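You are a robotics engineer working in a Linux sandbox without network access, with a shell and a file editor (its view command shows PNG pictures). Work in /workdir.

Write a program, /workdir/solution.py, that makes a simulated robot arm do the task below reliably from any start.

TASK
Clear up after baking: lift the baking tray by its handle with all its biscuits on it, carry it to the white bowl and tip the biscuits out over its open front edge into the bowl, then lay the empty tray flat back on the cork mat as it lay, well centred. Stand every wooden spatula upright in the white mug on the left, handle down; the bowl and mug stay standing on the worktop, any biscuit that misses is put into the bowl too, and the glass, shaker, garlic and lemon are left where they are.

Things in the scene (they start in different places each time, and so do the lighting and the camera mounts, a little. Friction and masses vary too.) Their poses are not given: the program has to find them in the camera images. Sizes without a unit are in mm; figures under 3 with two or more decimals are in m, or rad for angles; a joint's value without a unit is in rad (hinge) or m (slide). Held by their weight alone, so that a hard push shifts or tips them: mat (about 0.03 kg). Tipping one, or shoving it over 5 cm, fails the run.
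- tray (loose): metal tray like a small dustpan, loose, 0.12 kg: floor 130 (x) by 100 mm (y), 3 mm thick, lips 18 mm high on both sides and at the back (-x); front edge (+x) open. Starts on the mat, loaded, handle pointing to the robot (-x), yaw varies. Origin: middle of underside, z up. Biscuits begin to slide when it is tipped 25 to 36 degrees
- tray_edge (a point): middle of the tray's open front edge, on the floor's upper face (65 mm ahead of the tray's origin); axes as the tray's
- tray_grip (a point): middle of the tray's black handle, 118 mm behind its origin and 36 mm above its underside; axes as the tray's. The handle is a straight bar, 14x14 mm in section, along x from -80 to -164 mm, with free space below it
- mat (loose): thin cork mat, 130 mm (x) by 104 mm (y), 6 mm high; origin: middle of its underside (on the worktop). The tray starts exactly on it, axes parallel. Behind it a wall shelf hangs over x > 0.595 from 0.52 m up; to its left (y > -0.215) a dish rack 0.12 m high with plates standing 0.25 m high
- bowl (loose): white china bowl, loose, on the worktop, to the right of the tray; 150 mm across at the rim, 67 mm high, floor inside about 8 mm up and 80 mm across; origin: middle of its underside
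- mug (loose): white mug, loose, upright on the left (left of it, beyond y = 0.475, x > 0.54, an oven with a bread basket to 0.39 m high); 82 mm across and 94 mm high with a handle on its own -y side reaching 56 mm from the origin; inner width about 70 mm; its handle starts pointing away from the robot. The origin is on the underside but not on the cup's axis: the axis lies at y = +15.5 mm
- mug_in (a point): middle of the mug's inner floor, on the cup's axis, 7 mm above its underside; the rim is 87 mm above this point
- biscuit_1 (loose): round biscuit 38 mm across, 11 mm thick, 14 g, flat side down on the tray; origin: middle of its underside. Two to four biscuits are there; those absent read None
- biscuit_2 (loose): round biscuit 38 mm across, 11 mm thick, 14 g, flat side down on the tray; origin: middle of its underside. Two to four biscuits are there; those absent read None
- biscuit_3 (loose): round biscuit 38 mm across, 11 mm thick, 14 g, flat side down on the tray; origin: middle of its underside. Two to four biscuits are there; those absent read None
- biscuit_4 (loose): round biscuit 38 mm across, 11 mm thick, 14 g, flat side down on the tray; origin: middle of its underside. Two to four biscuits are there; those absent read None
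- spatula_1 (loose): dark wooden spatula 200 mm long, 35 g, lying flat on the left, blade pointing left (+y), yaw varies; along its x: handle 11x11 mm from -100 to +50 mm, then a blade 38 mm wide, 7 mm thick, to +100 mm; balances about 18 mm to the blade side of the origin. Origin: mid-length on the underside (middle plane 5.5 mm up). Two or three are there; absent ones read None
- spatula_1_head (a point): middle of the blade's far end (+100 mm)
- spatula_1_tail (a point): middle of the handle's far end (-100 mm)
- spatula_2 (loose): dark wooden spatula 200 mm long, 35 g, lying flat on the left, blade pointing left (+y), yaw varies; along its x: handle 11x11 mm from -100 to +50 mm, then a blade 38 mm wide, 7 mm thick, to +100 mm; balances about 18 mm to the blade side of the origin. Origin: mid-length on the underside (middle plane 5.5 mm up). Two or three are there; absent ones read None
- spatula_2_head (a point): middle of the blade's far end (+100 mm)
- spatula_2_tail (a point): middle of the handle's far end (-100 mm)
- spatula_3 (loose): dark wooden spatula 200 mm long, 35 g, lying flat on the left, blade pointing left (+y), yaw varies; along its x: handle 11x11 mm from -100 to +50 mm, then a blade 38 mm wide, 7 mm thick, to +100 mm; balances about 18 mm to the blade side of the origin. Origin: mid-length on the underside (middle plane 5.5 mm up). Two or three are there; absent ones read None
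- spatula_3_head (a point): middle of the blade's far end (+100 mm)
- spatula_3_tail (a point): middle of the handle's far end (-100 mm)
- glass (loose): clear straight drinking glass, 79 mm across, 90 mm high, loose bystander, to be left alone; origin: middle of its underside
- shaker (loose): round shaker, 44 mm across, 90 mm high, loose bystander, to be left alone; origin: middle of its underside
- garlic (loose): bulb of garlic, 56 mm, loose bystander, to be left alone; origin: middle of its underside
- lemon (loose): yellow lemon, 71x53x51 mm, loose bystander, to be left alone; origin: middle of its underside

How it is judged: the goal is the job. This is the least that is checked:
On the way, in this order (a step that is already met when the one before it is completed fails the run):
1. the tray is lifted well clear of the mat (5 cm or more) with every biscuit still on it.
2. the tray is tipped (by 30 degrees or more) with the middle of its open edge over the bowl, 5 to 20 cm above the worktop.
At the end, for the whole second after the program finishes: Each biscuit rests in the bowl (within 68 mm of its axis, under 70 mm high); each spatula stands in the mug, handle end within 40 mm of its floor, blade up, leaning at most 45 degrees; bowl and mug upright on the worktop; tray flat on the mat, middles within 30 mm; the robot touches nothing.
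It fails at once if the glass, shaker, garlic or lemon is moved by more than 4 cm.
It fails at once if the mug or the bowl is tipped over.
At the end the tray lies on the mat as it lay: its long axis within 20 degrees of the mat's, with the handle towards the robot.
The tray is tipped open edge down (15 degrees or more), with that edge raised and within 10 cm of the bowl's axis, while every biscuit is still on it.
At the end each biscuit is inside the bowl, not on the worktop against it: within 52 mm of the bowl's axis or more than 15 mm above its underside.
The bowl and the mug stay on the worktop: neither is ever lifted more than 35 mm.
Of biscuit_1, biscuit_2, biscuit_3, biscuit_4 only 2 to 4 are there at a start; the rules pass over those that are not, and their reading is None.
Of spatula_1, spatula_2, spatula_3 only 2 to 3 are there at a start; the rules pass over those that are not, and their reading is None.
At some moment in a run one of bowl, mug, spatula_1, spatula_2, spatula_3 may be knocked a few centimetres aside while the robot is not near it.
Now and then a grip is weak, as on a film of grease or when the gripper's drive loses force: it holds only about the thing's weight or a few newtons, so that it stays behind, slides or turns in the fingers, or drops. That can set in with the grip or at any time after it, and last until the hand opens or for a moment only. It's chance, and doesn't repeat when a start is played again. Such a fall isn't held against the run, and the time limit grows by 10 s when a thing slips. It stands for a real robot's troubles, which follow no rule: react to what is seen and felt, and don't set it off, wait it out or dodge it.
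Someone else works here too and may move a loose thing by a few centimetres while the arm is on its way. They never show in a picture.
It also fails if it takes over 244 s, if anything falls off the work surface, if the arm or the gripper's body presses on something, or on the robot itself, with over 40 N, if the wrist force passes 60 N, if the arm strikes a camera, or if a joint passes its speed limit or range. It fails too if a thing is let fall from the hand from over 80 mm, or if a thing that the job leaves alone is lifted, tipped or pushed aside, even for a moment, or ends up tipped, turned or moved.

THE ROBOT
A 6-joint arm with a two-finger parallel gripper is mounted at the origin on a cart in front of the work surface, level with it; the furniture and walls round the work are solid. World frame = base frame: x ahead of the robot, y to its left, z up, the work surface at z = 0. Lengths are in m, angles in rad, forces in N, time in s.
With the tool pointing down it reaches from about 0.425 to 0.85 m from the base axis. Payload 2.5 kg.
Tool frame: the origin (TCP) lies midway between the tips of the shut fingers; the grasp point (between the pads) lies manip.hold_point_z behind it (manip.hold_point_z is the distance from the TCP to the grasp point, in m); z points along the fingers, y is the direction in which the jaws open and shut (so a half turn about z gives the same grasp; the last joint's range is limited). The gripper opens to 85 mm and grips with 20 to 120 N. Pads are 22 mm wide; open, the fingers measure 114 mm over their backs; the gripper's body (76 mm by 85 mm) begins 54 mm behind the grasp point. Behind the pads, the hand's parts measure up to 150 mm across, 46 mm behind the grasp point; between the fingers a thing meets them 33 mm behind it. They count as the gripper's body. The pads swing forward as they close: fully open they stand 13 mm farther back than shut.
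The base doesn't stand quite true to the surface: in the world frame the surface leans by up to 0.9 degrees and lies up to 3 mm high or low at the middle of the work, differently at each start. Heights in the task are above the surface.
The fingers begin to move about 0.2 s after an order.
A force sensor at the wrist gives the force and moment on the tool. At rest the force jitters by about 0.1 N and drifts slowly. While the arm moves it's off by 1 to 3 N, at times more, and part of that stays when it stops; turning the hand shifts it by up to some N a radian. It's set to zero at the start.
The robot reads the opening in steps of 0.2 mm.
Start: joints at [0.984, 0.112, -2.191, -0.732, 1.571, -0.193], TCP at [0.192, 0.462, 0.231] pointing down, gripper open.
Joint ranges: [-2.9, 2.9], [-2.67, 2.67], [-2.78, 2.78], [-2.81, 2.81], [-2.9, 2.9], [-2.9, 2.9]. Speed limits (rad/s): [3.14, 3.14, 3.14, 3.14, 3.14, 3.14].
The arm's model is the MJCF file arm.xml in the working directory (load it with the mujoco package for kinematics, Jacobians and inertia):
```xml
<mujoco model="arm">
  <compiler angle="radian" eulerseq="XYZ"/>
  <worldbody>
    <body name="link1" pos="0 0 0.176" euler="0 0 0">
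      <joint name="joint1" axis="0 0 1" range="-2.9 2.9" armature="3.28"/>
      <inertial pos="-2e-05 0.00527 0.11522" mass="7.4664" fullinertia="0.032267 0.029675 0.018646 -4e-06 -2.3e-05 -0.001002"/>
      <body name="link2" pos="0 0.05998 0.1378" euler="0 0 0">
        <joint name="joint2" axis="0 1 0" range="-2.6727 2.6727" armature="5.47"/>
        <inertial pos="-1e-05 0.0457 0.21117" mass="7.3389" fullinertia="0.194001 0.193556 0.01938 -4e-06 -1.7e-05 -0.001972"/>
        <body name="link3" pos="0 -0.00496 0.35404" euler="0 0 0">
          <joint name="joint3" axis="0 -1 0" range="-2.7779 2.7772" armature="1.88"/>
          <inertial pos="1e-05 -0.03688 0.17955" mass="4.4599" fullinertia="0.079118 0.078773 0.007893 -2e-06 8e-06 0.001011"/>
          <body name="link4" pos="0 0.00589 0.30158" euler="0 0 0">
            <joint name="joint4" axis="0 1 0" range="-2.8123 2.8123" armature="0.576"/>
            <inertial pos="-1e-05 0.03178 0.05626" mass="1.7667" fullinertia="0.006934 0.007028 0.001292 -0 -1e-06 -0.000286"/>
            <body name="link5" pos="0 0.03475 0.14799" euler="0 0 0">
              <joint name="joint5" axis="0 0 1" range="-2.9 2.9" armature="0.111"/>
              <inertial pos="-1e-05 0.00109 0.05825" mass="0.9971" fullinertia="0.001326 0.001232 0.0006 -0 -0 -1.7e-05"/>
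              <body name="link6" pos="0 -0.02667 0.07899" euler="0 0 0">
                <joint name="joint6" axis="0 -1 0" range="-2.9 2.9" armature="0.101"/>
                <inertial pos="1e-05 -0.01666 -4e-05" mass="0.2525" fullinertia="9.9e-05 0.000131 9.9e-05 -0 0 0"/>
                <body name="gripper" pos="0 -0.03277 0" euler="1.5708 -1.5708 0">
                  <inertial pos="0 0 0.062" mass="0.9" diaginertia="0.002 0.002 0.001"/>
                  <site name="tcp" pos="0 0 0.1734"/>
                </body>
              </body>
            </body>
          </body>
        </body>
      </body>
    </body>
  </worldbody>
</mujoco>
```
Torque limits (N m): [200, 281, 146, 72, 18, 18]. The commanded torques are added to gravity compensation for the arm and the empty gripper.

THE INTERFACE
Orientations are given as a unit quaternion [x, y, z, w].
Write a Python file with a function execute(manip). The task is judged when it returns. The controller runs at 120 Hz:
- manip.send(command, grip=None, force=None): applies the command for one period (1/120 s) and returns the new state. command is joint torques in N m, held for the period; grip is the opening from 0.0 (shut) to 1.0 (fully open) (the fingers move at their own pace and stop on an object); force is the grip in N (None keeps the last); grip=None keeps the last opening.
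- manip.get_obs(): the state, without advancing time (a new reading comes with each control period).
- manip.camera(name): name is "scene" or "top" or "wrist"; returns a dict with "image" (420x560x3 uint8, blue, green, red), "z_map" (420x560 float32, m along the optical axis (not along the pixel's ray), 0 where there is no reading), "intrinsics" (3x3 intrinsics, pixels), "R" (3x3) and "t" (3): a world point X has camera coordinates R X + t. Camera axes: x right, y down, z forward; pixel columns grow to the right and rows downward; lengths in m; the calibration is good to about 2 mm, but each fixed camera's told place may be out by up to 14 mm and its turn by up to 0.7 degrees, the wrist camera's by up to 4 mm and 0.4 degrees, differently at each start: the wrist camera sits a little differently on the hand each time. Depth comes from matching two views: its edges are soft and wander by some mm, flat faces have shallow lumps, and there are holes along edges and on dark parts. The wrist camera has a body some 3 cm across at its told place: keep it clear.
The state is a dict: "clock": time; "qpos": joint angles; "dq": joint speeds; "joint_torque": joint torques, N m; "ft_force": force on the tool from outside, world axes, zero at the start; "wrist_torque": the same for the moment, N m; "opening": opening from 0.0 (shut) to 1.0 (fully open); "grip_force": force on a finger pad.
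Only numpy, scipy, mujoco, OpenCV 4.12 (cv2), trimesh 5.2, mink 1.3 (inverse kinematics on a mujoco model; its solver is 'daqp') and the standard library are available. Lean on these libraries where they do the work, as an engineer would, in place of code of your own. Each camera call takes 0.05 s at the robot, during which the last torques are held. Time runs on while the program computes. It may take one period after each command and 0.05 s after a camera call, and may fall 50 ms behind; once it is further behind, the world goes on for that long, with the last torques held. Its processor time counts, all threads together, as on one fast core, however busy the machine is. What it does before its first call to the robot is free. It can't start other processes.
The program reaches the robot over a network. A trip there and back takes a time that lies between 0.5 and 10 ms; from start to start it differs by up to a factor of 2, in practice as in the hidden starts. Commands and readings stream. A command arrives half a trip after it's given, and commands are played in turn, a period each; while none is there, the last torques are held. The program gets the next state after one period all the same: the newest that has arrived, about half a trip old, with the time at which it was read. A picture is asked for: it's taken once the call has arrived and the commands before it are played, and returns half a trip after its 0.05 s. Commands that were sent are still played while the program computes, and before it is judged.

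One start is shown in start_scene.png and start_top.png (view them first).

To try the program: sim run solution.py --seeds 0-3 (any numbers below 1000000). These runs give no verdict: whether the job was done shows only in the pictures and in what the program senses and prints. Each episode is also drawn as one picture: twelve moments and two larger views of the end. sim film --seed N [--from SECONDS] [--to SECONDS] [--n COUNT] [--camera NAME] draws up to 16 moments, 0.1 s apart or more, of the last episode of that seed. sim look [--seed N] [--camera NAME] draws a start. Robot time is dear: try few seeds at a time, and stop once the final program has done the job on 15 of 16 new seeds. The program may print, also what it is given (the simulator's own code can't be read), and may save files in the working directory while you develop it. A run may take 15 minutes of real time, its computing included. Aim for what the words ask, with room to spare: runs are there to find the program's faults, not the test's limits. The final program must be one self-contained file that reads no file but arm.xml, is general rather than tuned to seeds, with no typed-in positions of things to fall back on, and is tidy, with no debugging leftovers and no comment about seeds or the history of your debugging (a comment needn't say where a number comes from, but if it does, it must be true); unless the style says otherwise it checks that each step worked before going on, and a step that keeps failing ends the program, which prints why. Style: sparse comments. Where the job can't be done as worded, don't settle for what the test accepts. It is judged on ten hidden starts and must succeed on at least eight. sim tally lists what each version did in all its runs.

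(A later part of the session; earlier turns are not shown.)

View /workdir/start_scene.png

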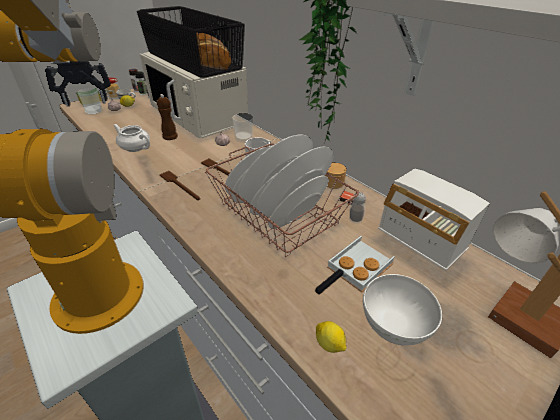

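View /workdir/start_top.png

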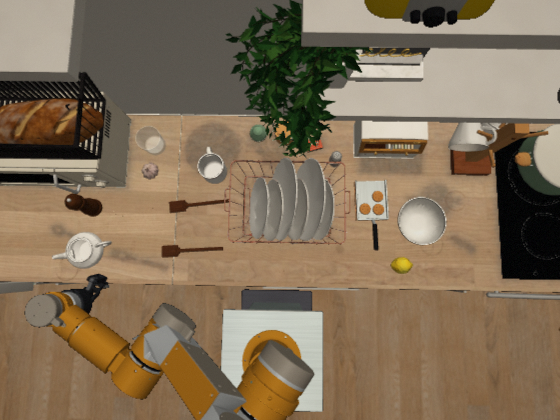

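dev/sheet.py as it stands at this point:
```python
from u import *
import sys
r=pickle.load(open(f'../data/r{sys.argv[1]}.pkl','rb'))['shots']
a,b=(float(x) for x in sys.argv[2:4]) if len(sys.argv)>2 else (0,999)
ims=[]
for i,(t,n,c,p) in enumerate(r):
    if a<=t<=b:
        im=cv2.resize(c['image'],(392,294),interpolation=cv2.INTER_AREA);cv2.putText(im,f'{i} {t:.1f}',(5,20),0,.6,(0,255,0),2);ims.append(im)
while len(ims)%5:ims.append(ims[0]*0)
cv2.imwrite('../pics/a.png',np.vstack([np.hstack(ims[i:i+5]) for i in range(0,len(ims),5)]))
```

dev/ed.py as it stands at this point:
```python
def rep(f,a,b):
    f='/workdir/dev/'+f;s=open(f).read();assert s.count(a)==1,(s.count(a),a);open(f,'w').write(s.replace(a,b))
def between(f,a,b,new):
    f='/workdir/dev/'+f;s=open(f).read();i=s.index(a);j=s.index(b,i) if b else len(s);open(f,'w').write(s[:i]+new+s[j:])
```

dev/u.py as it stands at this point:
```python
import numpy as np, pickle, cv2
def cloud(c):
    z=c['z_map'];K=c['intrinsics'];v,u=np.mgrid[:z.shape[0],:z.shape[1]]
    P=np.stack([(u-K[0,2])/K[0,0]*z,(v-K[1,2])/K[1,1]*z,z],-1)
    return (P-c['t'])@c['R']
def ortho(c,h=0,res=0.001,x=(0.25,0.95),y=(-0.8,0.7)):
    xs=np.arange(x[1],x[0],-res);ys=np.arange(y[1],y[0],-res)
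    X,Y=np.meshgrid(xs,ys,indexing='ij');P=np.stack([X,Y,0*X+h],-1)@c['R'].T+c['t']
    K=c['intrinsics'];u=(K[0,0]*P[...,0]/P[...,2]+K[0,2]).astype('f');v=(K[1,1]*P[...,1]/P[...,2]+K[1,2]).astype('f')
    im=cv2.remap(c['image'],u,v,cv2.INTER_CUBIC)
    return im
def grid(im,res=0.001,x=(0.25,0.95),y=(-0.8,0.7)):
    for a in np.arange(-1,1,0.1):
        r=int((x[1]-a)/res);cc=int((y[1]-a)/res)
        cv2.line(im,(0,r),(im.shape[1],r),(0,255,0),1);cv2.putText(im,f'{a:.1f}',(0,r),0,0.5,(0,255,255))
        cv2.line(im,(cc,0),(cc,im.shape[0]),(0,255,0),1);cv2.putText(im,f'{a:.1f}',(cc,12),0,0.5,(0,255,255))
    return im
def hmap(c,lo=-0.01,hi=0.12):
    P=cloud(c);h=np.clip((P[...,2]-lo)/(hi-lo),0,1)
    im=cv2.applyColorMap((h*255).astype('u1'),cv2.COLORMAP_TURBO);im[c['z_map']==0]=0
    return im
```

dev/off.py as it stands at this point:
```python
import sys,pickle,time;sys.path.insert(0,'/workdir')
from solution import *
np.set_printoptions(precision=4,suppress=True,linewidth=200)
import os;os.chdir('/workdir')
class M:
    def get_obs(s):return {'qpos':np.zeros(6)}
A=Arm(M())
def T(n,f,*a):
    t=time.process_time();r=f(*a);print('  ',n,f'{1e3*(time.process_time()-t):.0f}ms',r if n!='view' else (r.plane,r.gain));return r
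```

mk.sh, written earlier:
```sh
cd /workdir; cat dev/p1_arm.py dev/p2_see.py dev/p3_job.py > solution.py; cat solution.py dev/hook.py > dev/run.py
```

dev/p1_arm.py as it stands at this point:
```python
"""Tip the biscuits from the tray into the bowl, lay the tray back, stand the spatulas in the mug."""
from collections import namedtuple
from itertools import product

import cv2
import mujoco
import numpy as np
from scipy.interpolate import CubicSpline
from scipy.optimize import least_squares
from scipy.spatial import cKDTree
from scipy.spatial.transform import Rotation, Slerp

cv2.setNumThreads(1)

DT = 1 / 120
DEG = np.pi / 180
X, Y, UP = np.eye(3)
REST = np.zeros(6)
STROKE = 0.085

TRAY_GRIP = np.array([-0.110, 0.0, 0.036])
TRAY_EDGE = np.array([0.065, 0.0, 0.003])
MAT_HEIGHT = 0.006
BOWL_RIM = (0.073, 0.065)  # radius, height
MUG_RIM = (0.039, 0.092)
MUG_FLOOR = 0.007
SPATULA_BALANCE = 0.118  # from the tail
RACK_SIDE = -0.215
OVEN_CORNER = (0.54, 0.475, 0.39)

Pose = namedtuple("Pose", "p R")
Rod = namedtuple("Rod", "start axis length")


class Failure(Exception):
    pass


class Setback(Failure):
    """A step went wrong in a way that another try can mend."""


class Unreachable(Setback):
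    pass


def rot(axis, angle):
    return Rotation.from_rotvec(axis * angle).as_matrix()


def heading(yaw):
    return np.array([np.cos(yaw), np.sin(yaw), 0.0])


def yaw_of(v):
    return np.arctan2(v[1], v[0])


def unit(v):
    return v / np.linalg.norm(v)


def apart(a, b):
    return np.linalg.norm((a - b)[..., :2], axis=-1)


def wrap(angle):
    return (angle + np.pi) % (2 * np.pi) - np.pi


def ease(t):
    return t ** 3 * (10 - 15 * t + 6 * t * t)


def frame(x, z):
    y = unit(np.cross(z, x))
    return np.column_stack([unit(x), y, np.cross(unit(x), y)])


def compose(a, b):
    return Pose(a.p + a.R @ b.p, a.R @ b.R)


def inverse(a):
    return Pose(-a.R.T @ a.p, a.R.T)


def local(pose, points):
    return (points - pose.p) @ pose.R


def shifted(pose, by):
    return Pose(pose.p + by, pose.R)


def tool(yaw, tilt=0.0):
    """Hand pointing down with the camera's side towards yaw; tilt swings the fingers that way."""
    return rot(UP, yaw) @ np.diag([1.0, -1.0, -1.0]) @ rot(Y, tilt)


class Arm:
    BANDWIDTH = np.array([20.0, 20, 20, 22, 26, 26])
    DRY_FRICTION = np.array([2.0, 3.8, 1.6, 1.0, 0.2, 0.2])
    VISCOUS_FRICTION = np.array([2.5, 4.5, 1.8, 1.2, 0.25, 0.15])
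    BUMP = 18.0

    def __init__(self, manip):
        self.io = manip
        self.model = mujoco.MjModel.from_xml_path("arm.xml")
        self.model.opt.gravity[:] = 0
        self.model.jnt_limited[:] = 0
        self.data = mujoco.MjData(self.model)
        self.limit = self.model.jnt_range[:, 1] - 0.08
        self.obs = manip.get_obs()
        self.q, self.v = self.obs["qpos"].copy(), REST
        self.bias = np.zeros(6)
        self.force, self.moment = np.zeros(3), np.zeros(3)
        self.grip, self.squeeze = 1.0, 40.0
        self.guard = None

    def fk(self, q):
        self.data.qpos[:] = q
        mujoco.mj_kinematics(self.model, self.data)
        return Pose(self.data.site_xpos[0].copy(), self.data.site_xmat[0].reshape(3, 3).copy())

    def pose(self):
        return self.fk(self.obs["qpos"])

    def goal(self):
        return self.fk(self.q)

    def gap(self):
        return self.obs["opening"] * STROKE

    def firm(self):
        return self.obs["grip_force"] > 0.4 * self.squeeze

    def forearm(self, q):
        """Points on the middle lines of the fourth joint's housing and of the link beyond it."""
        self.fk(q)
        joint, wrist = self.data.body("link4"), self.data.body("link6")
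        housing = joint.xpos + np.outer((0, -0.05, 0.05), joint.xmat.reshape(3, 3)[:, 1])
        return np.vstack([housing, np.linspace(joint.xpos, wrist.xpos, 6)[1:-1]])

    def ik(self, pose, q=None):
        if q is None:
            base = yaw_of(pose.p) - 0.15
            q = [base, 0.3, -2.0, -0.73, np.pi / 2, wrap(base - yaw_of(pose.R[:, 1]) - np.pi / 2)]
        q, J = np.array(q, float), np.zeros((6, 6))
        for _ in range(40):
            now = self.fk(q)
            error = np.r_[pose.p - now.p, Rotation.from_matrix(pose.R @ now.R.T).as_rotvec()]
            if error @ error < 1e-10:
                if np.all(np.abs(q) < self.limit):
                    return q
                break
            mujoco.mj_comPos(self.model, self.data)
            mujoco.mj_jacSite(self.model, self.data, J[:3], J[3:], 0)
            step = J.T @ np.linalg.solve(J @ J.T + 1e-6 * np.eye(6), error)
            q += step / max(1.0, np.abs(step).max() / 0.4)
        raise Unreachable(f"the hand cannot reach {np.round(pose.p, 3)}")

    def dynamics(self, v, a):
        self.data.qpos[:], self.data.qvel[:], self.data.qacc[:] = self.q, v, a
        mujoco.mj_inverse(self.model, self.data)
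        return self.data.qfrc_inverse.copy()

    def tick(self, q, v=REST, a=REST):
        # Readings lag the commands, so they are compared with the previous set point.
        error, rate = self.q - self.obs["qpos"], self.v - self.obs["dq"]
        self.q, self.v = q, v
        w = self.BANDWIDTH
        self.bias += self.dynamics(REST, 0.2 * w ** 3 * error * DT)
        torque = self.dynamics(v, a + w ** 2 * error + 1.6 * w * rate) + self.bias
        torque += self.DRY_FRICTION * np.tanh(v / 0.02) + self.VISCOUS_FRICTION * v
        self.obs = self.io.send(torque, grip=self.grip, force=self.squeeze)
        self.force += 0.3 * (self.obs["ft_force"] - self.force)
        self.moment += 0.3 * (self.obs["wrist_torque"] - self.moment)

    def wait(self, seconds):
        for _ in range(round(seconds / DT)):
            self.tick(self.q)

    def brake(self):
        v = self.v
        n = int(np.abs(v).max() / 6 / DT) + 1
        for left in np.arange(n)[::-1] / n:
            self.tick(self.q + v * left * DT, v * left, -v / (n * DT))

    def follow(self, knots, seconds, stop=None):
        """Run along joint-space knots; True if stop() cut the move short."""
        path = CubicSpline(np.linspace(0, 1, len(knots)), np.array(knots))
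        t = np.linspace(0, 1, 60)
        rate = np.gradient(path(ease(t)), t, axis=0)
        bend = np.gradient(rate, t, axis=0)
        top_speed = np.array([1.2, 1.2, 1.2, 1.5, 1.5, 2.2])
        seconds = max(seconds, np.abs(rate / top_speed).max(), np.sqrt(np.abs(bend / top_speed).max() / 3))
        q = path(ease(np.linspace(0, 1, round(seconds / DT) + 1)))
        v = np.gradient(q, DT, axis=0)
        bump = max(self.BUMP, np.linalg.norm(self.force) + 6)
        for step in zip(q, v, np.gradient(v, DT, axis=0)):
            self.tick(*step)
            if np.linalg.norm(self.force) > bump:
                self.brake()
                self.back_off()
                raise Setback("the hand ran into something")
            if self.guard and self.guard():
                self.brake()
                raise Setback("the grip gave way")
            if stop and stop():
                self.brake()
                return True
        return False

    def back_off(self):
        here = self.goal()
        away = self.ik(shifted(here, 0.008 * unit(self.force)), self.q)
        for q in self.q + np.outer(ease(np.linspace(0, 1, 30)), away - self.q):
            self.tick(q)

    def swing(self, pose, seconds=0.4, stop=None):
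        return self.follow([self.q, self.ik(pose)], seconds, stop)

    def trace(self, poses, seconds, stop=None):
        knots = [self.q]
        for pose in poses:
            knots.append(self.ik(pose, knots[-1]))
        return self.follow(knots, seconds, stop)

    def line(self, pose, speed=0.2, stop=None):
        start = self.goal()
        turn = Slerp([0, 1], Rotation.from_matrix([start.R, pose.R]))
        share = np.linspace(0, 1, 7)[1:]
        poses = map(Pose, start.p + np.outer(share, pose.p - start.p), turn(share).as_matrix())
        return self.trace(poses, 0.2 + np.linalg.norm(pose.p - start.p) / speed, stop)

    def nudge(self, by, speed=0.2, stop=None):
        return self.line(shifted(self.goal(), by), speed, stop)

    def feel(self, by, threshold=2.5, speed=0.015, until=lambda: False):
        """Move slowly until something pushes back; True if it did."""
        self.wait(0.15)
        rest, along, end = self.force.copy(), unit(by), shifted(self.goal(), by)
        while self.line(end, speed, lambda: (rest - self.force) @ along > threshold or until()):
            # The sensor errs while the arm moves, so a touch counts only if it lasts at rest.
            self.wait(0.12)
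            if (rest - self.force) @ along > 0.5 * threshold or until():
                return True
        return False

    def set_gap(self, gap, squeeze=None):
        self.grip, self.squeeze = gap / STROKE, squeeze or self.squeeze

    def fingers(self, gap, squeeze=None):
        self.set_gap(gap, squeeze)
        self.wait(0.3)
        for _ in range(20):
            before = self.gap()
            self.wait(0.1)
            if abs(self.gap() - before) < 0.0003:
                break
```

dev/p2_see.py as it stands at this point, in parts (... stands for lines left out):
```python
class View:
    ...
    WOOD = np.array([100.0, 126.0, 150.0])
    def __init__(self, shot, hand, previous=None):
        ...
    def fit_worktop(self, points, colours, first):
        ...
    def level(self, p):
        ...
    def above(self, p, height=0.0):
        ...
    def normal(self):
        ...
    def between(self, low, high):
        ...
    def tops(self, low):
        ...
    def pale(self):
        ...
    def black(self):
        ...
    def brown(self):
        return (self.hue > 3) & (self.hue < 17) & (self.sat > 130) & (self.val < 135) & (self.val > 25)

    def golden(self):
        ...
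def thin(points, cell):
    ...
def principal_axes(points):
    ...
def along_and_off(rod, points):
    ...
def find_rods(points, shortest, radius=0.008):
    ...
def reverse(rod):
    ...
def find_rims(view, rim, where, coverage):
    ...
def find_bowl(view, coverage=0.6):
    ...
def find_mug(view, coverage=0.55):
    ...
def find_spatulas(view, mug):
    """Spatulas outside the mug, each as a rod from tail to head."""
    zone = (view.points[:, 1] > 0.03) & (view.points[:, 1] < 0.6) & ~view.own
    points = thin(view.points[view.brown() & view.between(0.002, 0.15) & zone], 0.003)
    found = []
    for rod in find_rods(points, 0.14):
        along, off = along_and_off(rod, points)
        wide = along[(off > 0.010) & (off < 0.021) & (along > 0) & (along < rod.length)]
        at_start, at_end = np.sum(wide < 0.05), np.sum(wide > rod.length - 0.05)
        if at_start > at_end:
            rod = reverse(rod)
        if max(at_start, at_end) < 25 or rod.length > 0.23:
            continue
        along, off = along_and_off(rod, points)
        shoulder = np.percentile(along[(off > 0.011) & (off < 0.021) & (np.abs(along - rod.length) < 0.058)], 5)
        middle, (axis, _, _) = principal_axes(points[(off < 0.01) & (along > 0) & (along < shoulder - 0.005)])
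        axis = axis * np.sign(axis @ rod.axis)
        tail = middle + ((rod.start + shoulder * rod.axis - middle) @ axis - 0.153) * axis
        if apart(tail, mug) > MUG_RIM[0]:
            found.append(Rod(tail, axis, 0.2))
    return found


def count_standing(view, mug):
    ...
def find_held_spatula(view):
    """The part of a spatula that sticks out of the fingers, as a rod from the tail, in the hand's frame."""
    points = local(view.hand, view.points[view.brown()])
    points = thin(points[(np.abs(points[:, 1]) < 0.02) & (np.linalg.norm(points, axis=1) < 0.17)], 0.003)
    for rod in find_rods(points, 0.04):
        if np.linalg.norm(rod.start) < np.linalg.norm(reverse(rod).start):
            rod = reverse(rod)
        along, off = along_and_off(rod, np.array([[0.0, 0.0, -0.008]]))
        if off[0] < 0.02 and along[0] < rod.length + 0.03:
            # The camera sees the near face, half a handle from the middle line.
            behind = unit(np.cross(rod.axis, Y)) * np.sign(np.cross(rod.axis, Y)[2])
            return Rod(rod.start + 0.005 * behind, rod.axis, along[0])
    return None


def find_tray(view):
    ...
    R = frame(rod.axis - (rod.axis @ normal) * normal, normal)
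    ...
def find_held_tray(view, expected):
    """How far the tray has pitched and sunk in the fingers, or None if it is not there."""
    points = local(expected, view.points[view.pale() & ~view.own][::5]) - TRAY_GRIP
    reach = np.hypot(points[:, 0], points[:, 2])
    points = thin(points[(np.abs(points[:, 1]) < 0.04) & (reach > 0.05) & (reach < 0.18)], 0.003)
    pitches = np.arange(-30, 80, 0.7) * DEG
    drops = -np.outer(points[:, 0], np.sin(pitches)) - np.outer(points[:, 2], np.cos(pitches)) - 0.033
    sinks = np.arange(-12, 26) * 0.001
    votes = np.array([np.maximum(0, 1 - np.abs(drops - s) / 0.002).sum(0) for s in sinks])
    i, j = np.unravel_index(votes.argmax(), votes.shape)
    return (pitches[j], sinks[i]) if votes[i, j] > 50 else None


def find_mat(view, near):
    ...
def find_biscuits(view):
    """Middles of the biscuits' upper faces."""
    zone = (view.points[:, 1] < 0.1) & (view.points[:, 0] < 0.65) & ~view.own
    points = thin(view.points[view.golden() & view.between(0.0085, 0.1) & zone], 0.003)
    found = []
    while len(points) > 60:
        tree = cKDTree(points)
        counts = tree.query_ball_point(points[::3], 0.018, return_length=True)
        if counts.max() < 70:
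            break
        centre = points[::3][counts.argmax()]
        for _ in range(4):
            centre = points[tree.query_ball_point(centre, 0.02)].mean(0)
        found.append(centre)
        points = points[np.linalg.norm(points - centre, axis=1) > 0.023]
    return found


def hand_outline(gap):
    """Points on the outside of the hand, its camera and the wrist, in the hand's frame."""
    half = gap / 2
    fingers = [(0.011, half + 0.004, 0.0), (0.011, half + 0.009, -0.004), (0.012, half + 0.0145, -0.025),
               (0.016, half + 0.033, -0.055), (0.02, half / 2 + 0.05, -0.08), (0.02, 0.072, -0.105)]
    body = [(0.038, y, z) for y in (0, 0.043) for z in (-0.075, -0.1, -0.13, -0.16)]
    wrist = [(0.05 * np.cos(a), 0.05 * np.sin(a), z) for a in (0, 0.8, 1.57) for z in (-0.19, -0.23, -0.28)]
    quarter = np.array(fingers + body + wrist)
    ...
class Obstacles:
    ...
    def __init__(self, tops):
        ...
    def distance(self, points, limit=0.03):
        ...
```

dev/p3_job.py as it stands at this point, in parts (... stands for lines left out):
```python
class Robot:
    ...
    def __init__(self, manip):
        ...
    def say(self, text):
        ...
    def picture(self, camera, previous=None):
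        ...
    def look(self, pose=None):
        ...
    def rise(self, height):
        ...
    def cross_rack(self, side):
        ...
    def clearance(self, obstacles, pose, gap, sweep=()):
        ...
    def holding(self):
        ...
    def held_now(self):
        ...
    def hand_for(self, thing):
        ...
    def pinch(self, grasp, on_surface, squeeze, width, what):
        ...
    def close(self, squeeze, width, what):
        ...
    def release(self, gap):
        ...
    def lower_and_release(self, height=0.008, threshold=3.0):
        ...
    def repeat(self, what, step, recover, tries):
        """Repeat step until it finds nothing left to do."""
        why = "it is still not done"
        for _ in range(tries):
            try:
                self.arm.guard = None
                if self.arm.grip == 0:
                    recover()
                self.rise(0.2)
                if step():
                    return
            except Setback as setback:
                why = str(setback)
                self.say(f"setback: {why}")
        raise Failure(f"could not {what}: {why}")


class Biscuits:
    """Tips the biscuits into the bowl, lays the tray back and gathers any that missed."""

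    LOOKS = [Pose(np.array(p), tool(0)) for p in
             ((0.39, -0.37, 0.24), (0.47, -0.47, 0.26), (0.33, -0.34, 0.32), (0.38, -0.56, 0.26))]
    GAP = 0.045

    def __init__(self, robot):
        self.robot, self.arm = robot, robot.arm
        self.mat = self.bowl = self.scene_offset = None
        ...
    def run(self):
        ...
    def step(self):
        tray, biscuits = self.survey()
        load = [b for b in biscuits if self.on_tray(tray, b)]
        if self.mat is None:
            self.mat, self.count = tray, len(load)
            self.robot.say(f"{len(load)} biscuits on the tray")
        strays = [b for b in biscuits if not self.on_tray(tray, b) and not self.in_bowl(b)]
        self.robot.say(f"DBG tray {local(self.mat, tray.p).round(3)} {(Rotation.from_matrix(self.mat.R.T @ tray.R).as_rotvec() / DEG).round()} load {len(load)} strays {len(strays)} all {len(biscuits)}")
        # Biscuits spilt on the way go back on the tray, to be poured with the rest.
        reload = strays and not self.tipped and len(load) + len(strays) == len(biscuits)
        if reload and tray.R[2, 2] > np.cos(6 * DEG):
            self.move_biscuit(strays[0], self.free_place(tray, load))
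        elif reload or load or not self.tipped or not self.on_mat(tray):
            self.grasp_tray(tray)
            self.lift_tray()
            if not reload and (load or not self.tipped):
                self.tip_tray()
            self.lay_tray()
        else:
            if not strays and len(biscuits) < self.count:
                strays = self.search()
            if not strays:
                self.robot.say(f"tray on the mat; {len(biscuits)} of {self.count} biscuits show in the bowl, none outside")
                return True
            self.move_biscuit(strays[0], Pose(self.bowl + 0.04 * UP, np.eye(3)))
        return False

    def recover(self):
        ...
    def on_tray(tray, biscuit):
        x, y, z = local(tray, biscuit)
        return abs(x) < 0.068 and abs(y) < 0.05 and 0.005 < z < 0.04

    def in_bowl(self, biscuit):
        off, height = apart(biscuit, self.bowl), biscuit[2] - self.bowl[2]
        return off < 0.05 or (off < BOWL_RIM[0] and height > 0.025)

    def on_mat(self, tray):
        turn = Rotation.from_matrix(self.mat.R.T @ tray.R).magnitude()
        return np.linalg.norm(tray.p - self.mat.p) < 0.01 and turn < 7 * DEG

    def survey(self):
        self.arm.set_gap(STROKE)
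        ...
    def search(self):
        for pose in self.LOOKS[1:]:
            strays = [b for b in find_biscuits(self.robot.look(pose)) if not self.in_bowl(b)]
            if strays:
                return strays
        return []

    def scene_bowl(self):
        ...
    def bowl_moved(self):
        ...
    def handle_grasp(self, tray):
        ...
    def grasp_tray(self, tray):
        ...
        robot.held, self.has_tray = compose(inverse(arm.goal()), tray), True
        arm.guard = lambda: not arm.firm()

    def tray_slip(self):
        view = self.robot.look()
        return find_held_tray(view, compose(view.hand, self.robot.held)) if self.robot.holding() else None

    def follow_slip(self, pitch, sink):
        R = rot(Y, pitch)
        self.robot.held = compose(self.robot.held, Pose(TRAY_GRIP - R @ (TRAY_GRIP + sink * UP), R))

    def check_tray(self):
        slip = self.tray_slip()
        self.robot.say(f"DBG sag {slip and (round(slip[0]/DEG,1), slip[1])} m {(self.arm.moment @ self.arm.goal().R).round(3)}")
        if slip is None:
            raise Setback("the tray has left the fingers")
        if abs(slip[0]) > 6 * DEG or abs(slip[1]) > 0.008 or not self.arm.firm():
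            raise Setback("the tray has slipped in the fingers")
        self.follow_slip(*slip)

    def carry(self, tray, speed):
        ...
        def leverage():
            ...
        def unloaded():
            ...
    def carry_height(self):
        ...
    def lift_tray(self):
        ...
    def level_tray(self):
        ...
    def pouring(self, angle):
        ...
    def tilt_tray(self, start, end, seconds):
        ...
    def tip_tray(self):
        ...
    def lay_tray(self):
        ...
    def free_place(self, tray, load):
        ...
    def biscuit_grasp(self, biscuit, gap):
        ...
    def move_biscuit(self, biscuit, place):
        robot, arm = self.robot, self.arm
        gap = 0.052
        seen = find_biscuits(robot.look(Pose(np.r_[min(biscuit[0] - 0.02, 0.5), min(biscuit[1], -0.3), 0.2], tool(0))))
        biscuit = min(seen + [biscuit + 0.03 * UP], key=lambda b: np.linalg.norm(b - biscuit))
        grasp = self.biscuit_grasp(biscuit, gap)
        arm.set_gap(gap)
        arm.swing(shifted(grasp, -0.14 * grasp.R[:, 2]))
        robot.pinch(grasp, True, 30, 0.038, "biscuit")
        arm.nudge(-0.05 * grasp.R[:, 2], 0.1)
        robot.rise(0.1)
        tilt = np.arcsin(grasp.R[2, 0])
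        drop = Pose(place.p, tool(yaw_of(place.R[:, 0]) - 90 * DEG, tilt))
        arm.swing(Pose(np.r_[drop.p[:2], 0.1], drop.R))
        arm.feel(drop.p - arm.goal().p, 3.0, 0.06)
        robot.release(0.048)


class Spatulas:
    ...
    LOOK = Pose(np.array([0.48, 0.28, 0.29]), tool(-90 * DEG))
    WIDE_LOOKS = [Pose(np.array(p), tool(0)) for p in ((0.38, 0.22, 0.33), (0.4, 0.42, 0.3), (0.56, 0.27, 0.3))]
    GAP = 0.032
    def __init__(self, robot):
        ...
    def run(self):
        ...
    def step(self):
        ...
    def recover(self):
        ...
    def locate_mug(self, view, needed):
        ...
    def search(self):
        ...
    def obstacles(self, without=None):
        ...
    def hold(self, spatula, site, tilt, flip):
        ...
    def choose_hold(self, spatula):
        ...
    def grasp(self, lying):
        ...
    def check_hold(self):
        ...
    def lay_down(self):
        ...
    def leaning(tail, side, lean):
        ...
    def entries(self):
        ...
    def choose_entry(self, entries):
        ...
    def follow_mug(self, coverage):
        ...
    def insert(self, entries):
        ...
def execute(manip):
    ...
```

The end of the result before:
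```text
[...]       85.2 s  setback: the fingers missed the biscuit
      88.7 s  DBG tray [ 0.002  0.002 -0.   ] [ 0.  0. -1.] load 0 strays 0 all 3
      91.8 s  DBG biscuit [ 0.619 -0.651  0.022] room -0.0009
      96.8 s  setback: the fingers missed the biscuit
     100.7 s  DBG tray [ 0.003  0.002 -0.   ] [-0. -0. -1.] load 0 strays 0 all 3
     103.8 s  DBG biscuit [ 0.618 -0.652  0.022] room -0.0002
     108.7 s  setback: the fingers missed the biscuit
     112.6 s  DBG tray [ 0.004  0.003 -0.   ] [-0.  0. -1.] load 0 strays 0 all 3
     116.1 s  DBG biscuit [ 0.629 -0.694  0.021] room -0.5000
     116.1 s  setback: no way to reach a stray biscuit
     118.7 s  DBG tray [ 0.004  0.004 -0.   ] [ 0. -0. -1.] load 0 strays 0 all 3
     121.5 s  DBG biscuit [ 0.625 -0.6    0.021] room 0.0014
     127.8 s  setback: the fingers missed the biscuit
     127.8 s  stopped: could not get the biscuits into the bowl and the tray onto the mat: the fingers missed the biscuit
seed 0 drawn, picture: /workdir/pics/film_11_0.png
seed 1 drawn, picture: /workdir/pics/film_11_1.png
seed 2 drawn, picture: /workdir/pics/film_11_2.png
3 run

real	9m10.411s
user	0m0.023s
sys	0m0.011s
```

```bash
cd /workdir; ls -la data | grep ' r'; sim film --seed 1 --from 35 --to 41 --n 8 --camera wrist; sim film --seed 2 --from 22 --to 28 --n 8 --camera wrist
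```

```text
-rw-r--r-- 1 agent agent 58040278 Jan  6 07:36 r0.pkl
-rw-r--r-- 1 agent agent 67108864 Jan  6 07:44 r1.pkl
-rw-r--r-- 1 agent agent 67108864 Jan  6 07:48 r2.pkl
picture: /workdir/pics/part_0_1.png
picture: /workdir/pics/part_1_2.png
```

View /workdir/pics/part_0_1.png

```bash
cd /workdir/dev; cat > salvage.py <<'E'
import pickle,io,sys,numpy as np
for n in (1,2):
    u=pickle._Unpickler(open(f'../data/r{n}.pkl','rb'))
    try:u.load()
    except Exception as e:print(type(e))
    S=[o for o in u.memo.values() if isinstance(o,tuple) and len(o)==4 and isinstance(o[1],str) and isinstance(o[2],dict)]
    print(len(S));pickle.dump({'shots':S},open(f'../data/r{n}.pkl','wb'))
E
python salvage.py; python sheet.py 2 20 60; cp ../pics/a.png ../pics/b.png; python sheet.py 1 20 125
```

View /workdir/pics/a.png

View /workdir/pics/b.png

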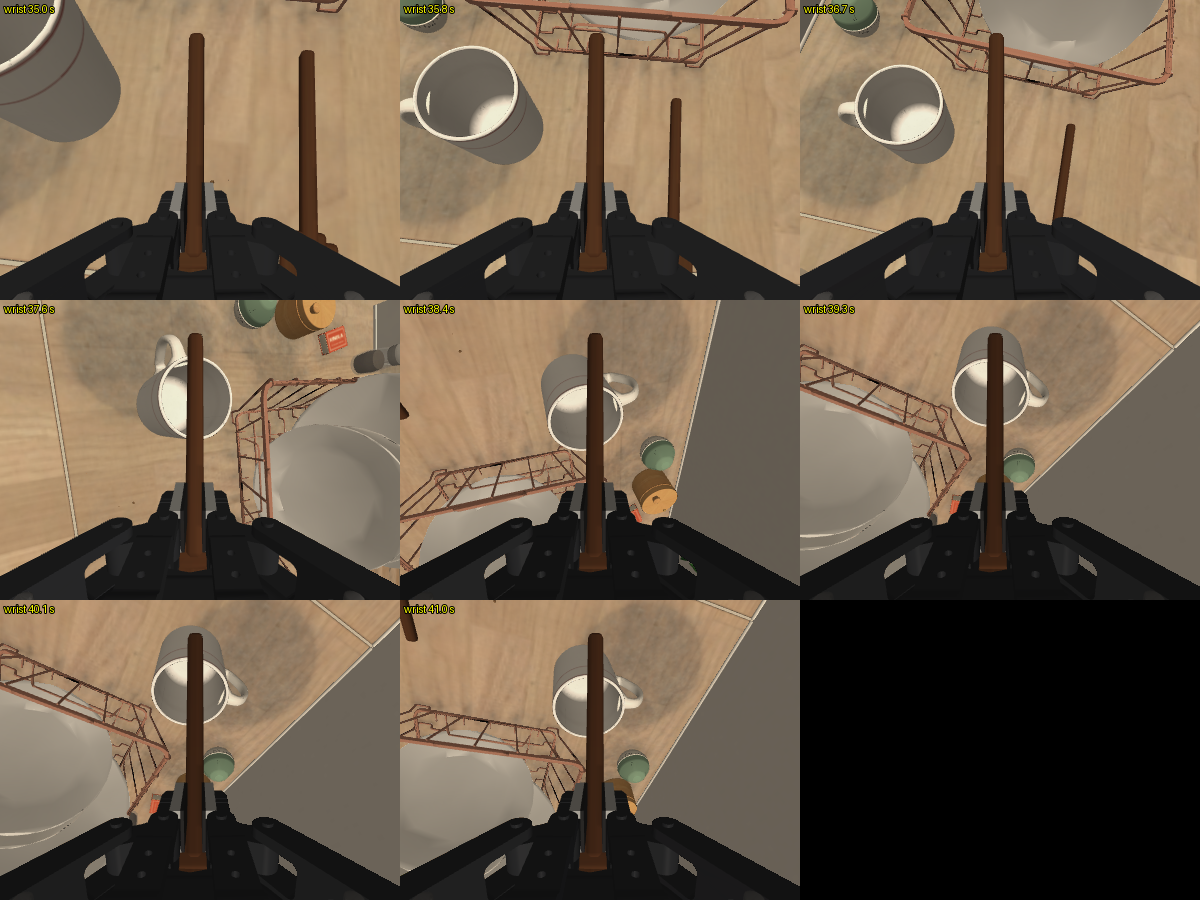

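```text
<class 'EOFError'>
40
<class 'EOFError'>
40
```

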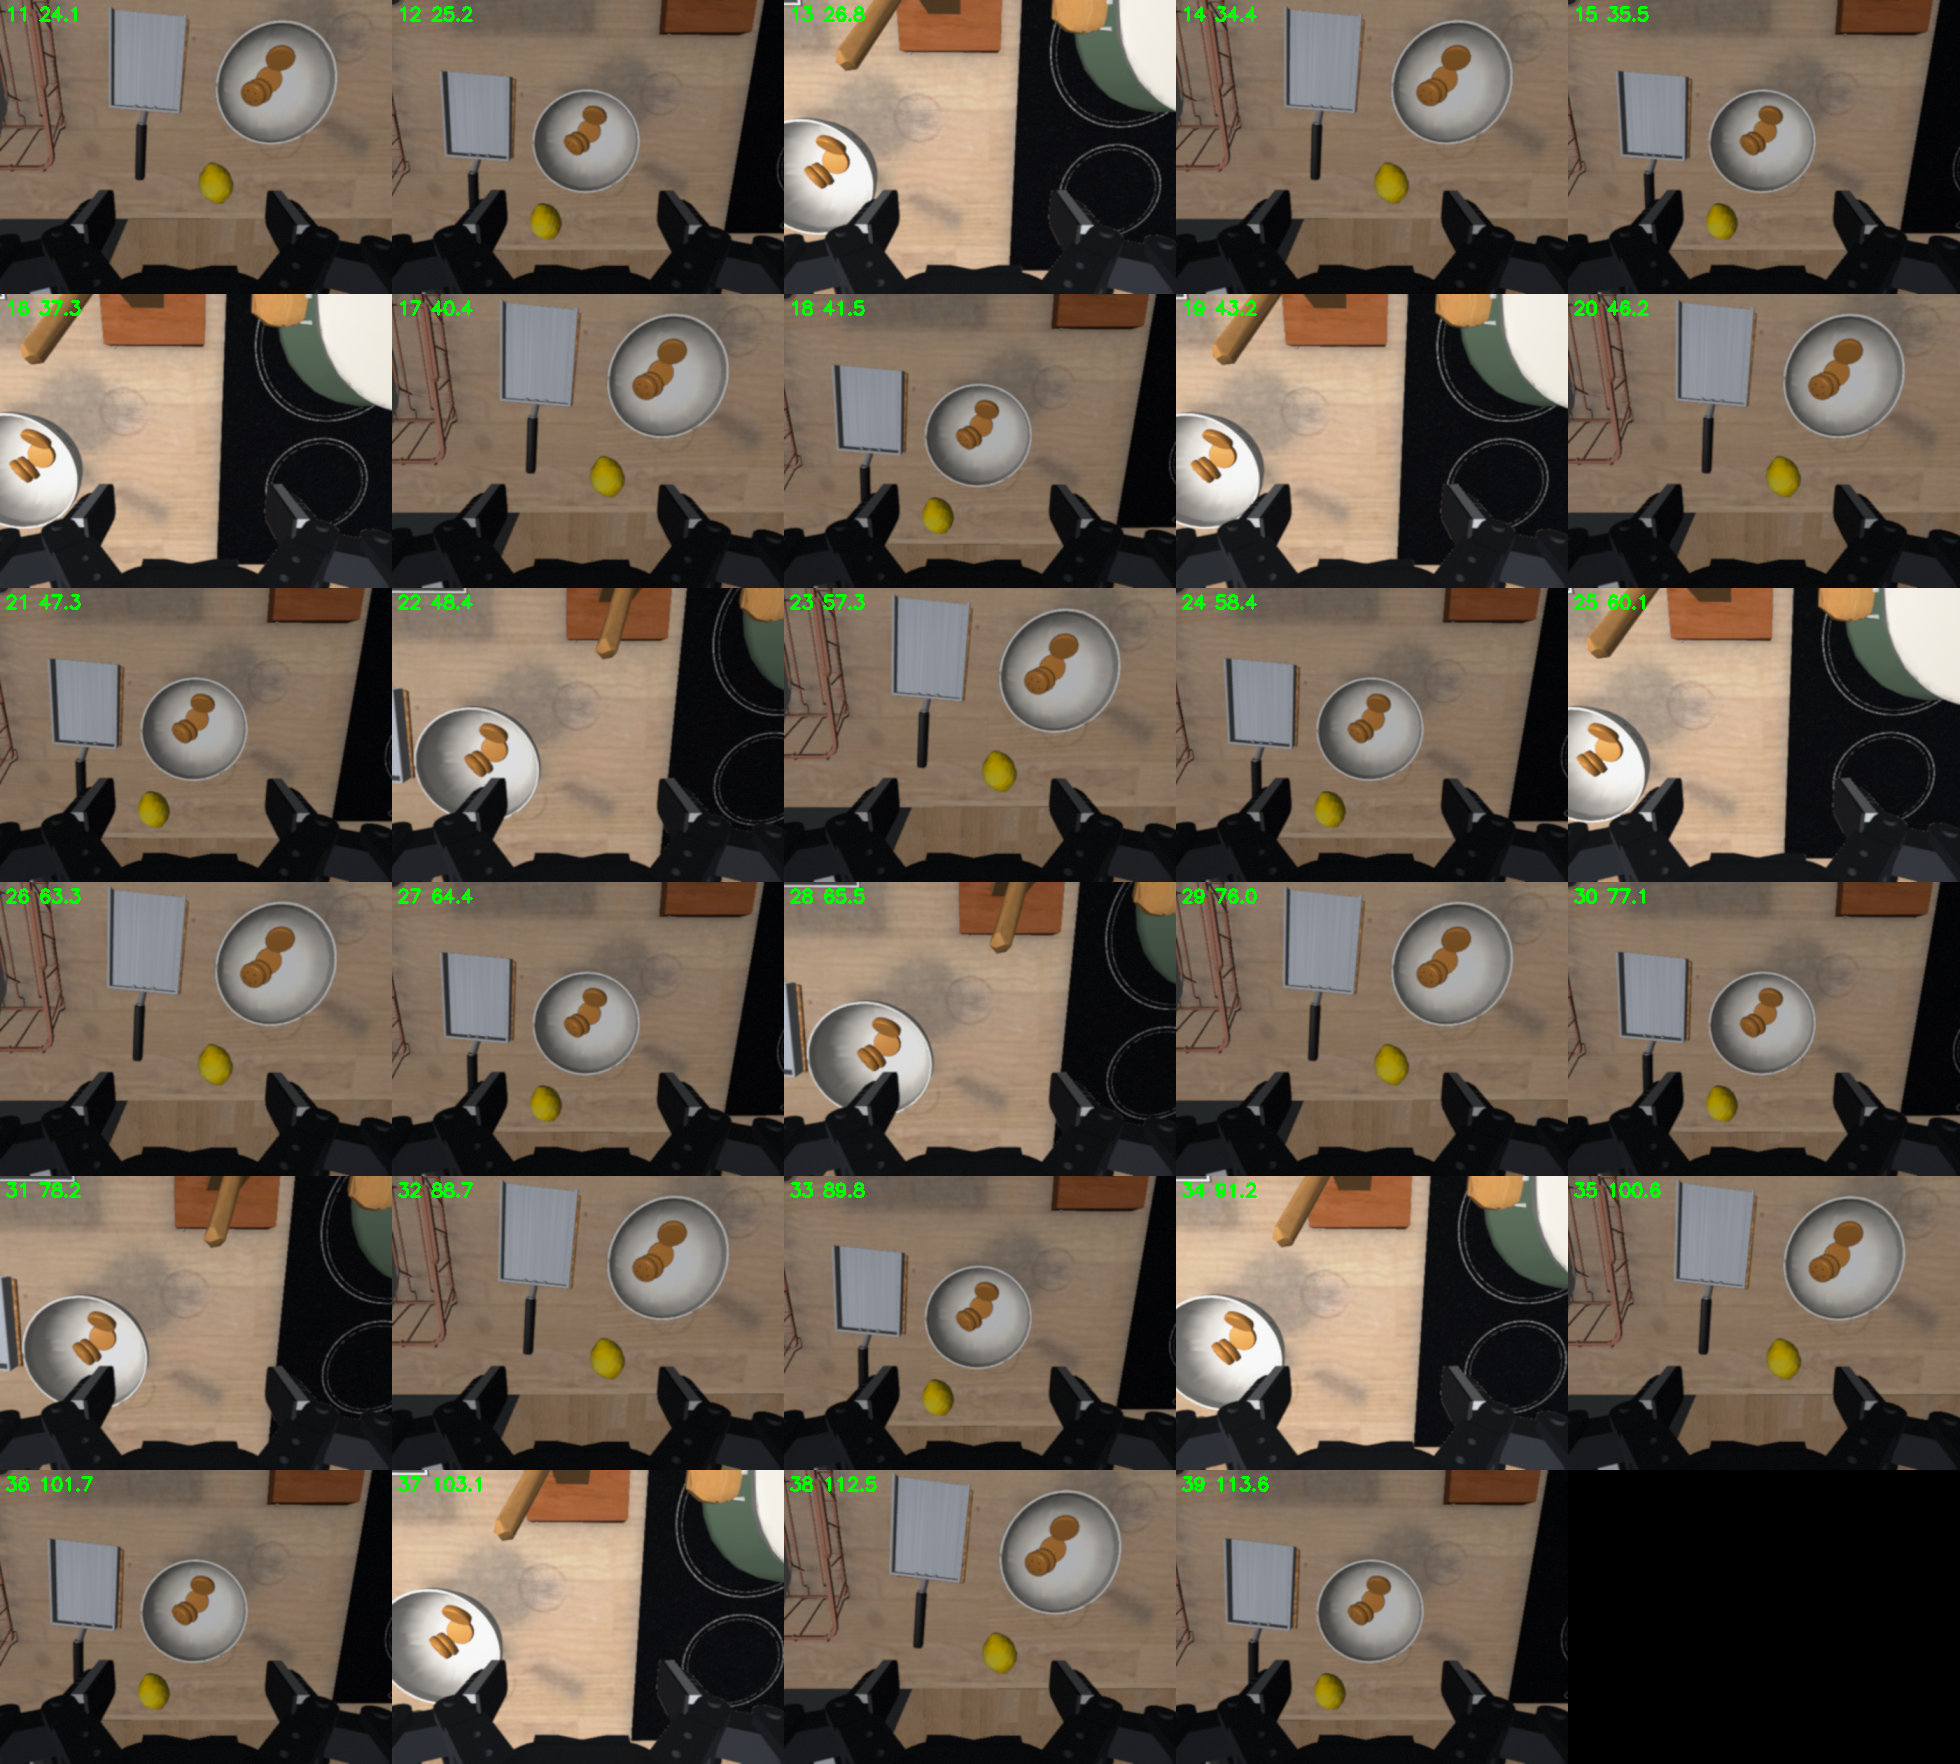

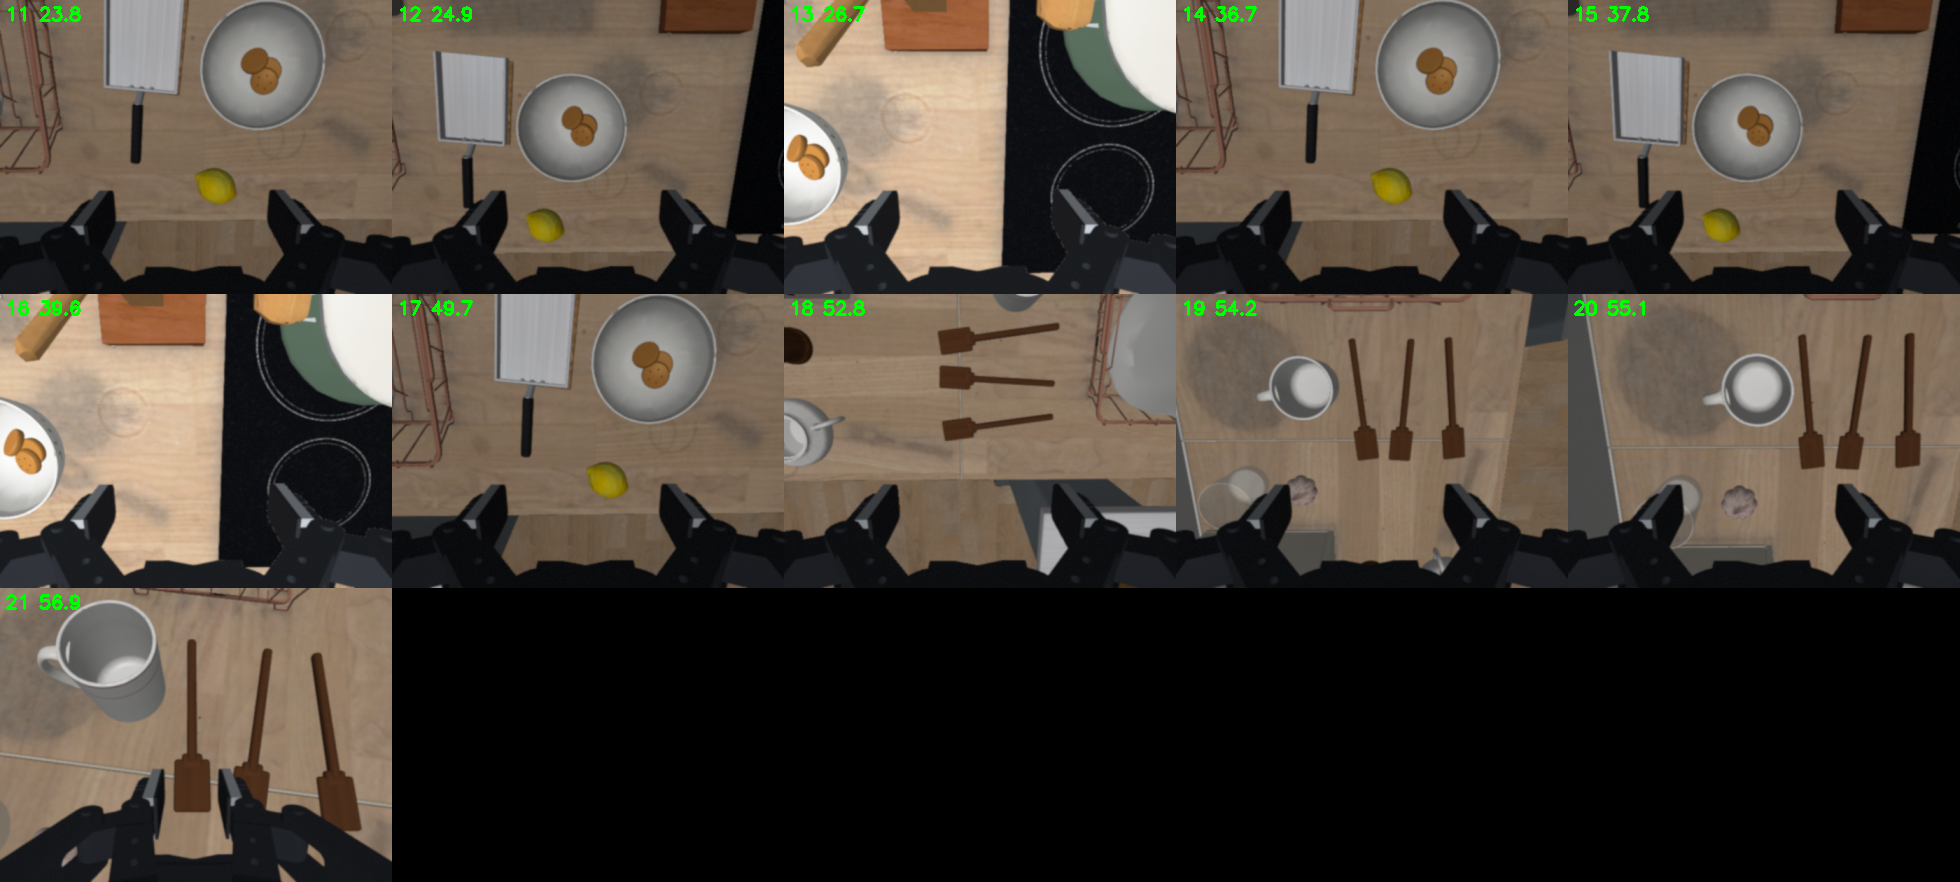

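```bash
cd /workdir/dev; python - <<'E'
from ed import *
rep('p1_arm.py',"BUMP = 18.0","BUMP = 12.0")
rep('p2_see.py',"""        return (self.hue > 3) & (self.hue < 17) & (self.sat > 130) & (self.val < 135) & (self.val > 25)
""","""        reddish = (self.hue < 18) | (self.hue > 165)
        return reddish & np.where(self.val < 80, self.sat > 75, (self.sat > 125) & (self.val < 140))
""")
rep('p2_see.py',"""view.between(0.002, 0.15) & zone], 0.003)
    found = []
    for rod in find_rods(points, 0.14):
""","""view.between(0.002, 0.22) & zone], 0.003)
    found = []
    for rod in find_rods(points, 0.14):
        if abs(rod.axis[2]) > 0.5 and along_and_off(rod, [mug + 0.06 * UP])[1][0] < 0.05:
            continue
""")
rep('p2_see.py',"""        if apart(tail, mug) > MUG_RIM[0]:
            found.append(Rod(tail, axis, 0.2))
""","""        found.append(Rod(tail, axis, 0.2))
""")
rep('p2_see.py',"""    points = local(view.hand, view.points[view.brown()])
    points = thin(points[(np.abs(points[:, 1]) < 0.02) & (np.linalg.norm(points, axis=1) < 0.17)], 0.003)
""","""    points = local(view.hand, view.points[view.brown() & (view.height > 0.015)])
    points = points[(np.abs(points[:, 1]) < 0.018) & (np.linalg.norm(points, axis=1) < 0.17) & (points[:, 0] > 0)]
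    points = thin(points, 0.003)
""")
rep('p2_see.py',"if off[0] < 0.02 and along[0] < rod.length + 0.03:","if off[0] < 0.02 and 0.07 < along[0] < rod.length + 0.04:")
rep('p2_see.py','''    """How far the tray has pitched and sunk in the fingers, or None if it is not there."""
    points = local(expected, view.points[view.pale() & ~view.own][::5]) - TRAY_GRIP
    reach = np.hypot(points[:, 0], points[:, 2])
''','''    """How far the tray has pitched, sunk and moved aside in the fingers, or None if it is not there."""
    points = local(expected, view.points[view.pale() & ~view.own][::5]) - TRAY_GRIP
    reach = np.hypot(points[:, 0], points[:, 2])
    body = points[(np.abs(points - (0.075, 0, -0.026)) < (0.03, 0.066, 0.012)).all(1), 1]
    right, left = np.percentile(body, (2, 98)) if len(body) > 200 else (0, 0)
    aside = (left + right) / 2 if 0.09 < left - right < 0.108 else 0.0
''')
rep('p2_see.py',"(pitches[j], sinks[i]) if","(pitches[j], sinks[i], aside) if")
rep('p3_job.py',"def follow_slip(self, pitch, sink):","def follow_slip(self, pitch, sink, aside):")
rep('p3_job.py',"Pose(TRAY_GRIP - R @ (TRAY_GRIP + sink * UP), R)","Pose(TRAY_GRIP + aside * Y - R @ (TRAY_GRIP + sink * UP), R)")
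rep('p3_job.py',"{slip and (round(slip[0]/DEG,1), slip[1])}","{slip and np.round(np.array(slip)*(1/DEG,1000,1000),1)}")
rep('p2_see.py',"""        found.append(centre)
        points = points[np.linalg.norm(points - centre, axis=1) > 0.023]
    return found
""","""        found.append(centre)
        points = points[np.linalg.norm(points - centre, axis=1) > 0.023]
    return found


def is_lone_biscuit(view, centre):
    \"\"\"Tells a biscuit outside the bowl from a patch of something larger.\"\"\"
    off, level = apart(view.points, centre), np.abs(view.points[:, 2] - centre[2]) < 0.005
    face, around = (off < 0.014) & level, (off > 0.025) & (off < 0.033)
    if face.sum() < 30 or around.sum() < 30 or centre[2] - view.level(centre) > 0.04:
        return False
    return view.golden()[face].mean() > 0.8 and np.median(view.hue[face]) > 12 and level[around].mean() < 0.45
""")
rep('p3_job.py',"((0.39, -0.37, 0.24), (0.47, -0.47, 0.26), (0.33, -0.34, 0.32), (0.38, -0.56, 0.26))","((0.41, -0.36, 0.26), (0.47, -0.44, 0.28), (0.36, -0.53, 0.26), (0.33, -0.34, 0.32))")
rep('p3_job.py',"strays = [b for b in biscuits if not self.on_tray(tray, b) and not self.in_bowl(b)]","strays = self.strays([b for b in biscuits if not self.on_tray(tray, b)])")
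rep('p3_job.py',"len(load) + len(strays) == len(biscuits)","not any(self.in_bowl(b) and not self.on_tray(tray, b) for b in biscuits)")
rep('p3_job.py',"strays = [b for b in find_biscuits(self.robot.look(pose)) if not self.in_bowl(b)]","strays = self.strays(find_biscuits(self.robot.look(pose)))")
rep('p3_job.py',"    def on_mat(self","""    def strays(self, biscuits):
        return [b for b in biscuits if not self.in_bowl(b) and is_lone_biscuit(self.robot.view, b)]

    def on_mat(self""")
rep('p3_job.py',"""        seen = find_biscuits(robot.look(Pose(np.r_[min(biscuit[0] - 0.02, 0.5), min(biscuit[1], -0.3), 0.2], tool(0))))
        biscuit = min(seen + [biscuit + 0.03 * UP], key=lambda b: np.linalg.norm(b - biscuit))
""","""        over = np.clip(biscuit - 0.03 * X, (0.33, -0.53, 0.23), (0.47, -0.3, 0.23))
        seen = self.strays(find_biscuits(robot.look(Pose(over, tool(0)))))
        biscuit = next((b for b in seen if apart(b, biscuit) < 0.02), biscuit)
""")
E
cat > hook.py <<'E'


import pickle as _pk, os as _os, traceback as _tb
_execute = execute
INJECT = None
def execute(manip):
    rec = {'shots': [], 'log': []}
    last = {}
    class M:
        hold_point_z = manip.hold_point_z
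        def get_obs(s): return manip.get_obs()
        def send(s, *a, **k):
            if INJECT and 'o' in last: INJECT(last, k)
            o = manip.send(*a, **k); last['o'] = o
            rec['log'].append((o, k['grip'], last['arm'].q))
            if o['clock'] > 240: raise TimeoutError
            return o
        def camera(s, n):
            c = manip.camera(n); rec['shots'].append((last['o']['clock'], n, c, last['arm'].pose())); return c
    init = Arm.__init__
    def wrapped(s, m): init(s, m); last['arm'] = s
    Arm.__init__ = wrapped
    try: _execute(M())
    except Exception: print(_tb.format_exc())
    n = 0
    while True:
        try: _os.mkdir(f'data/R{n}'); break
        except FileExistsError: n += 1
    for i, (t, name, c, p) in enumerate(rec['shots']):
        c['z_map'] = c['z_map'].astype('f2')
        _pk.dump((t, name, c, tuple(p)), open(f'data/R{n}/{i:03d}.pkl', 'wb'))
    np.save(f'data/R{n}/log.npy', np.array([np.r_[o['clock'], q, o['qpos'], o['ft_force'], o['wrist_torque'], o['opening'], o['grip_force'], g] for o, g, q in rec['log']]))
    print('record', n)
E
cat >> u.py <<'E'
import glob
def shots(n):
    n=str(n)
    if n[0]=='r': return pickle.load(open(f'/workdir/data/{n}.pkl','rb'))['shots']
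    S=[pickle.load(open(f,'rb')) for f in sorted(glob.glob(f'/workdir/data/R{n}/*.pkl'))]
    for s in S:s[2]['z_map']=s[2]['z_map'].astype('f4')
    return S
E
sed -i "s|^r=pickle.*|r=shots(sys.argv[1])|" sheet.py; cat >> off.py <<'E'
from u import shots
def views(n):
    v=None;V={}
    for i,(t,name,c,p) in enumerate(shots(n)):
        if name=='wrist': v=V[i]=View(c,Pose(*p),v);v.shot=c;v.t=t
    return V
E
sh mk.sh; python -c "
from off import *
for n in ('r1','r2','r0'):
  V=views(n)
  for i,v in V.items():
    if v.hand.p[1]<0 and (i<17 or i in(22,28,34)): print(n,i,[(b.round(3).tolist(),bool(is_lone_biscuit(v,b)),int(np.median(v.hue[apart(v.points,b)<.014]))) for b in find_biscuits(v)])
    elif v.hand.p[1]>0:
      m=find_mug(v,.4);h=find_held_spatula(v)
      m2=m if m is not None else np.array([.59,.194,0])
      print(n,i,m,len(find_spatulas(v,m2)),count_standing(v,m2),h and (h.start,h.axis))
"
```

```text
Traceback (most recent call last):
  File "<string>", line 2, in <module>
    from off import *
  File "/workdir/dev/off.py", line 10, in <module>
    from u import shots
ModuleNotFoundError: No module named 'u'
```

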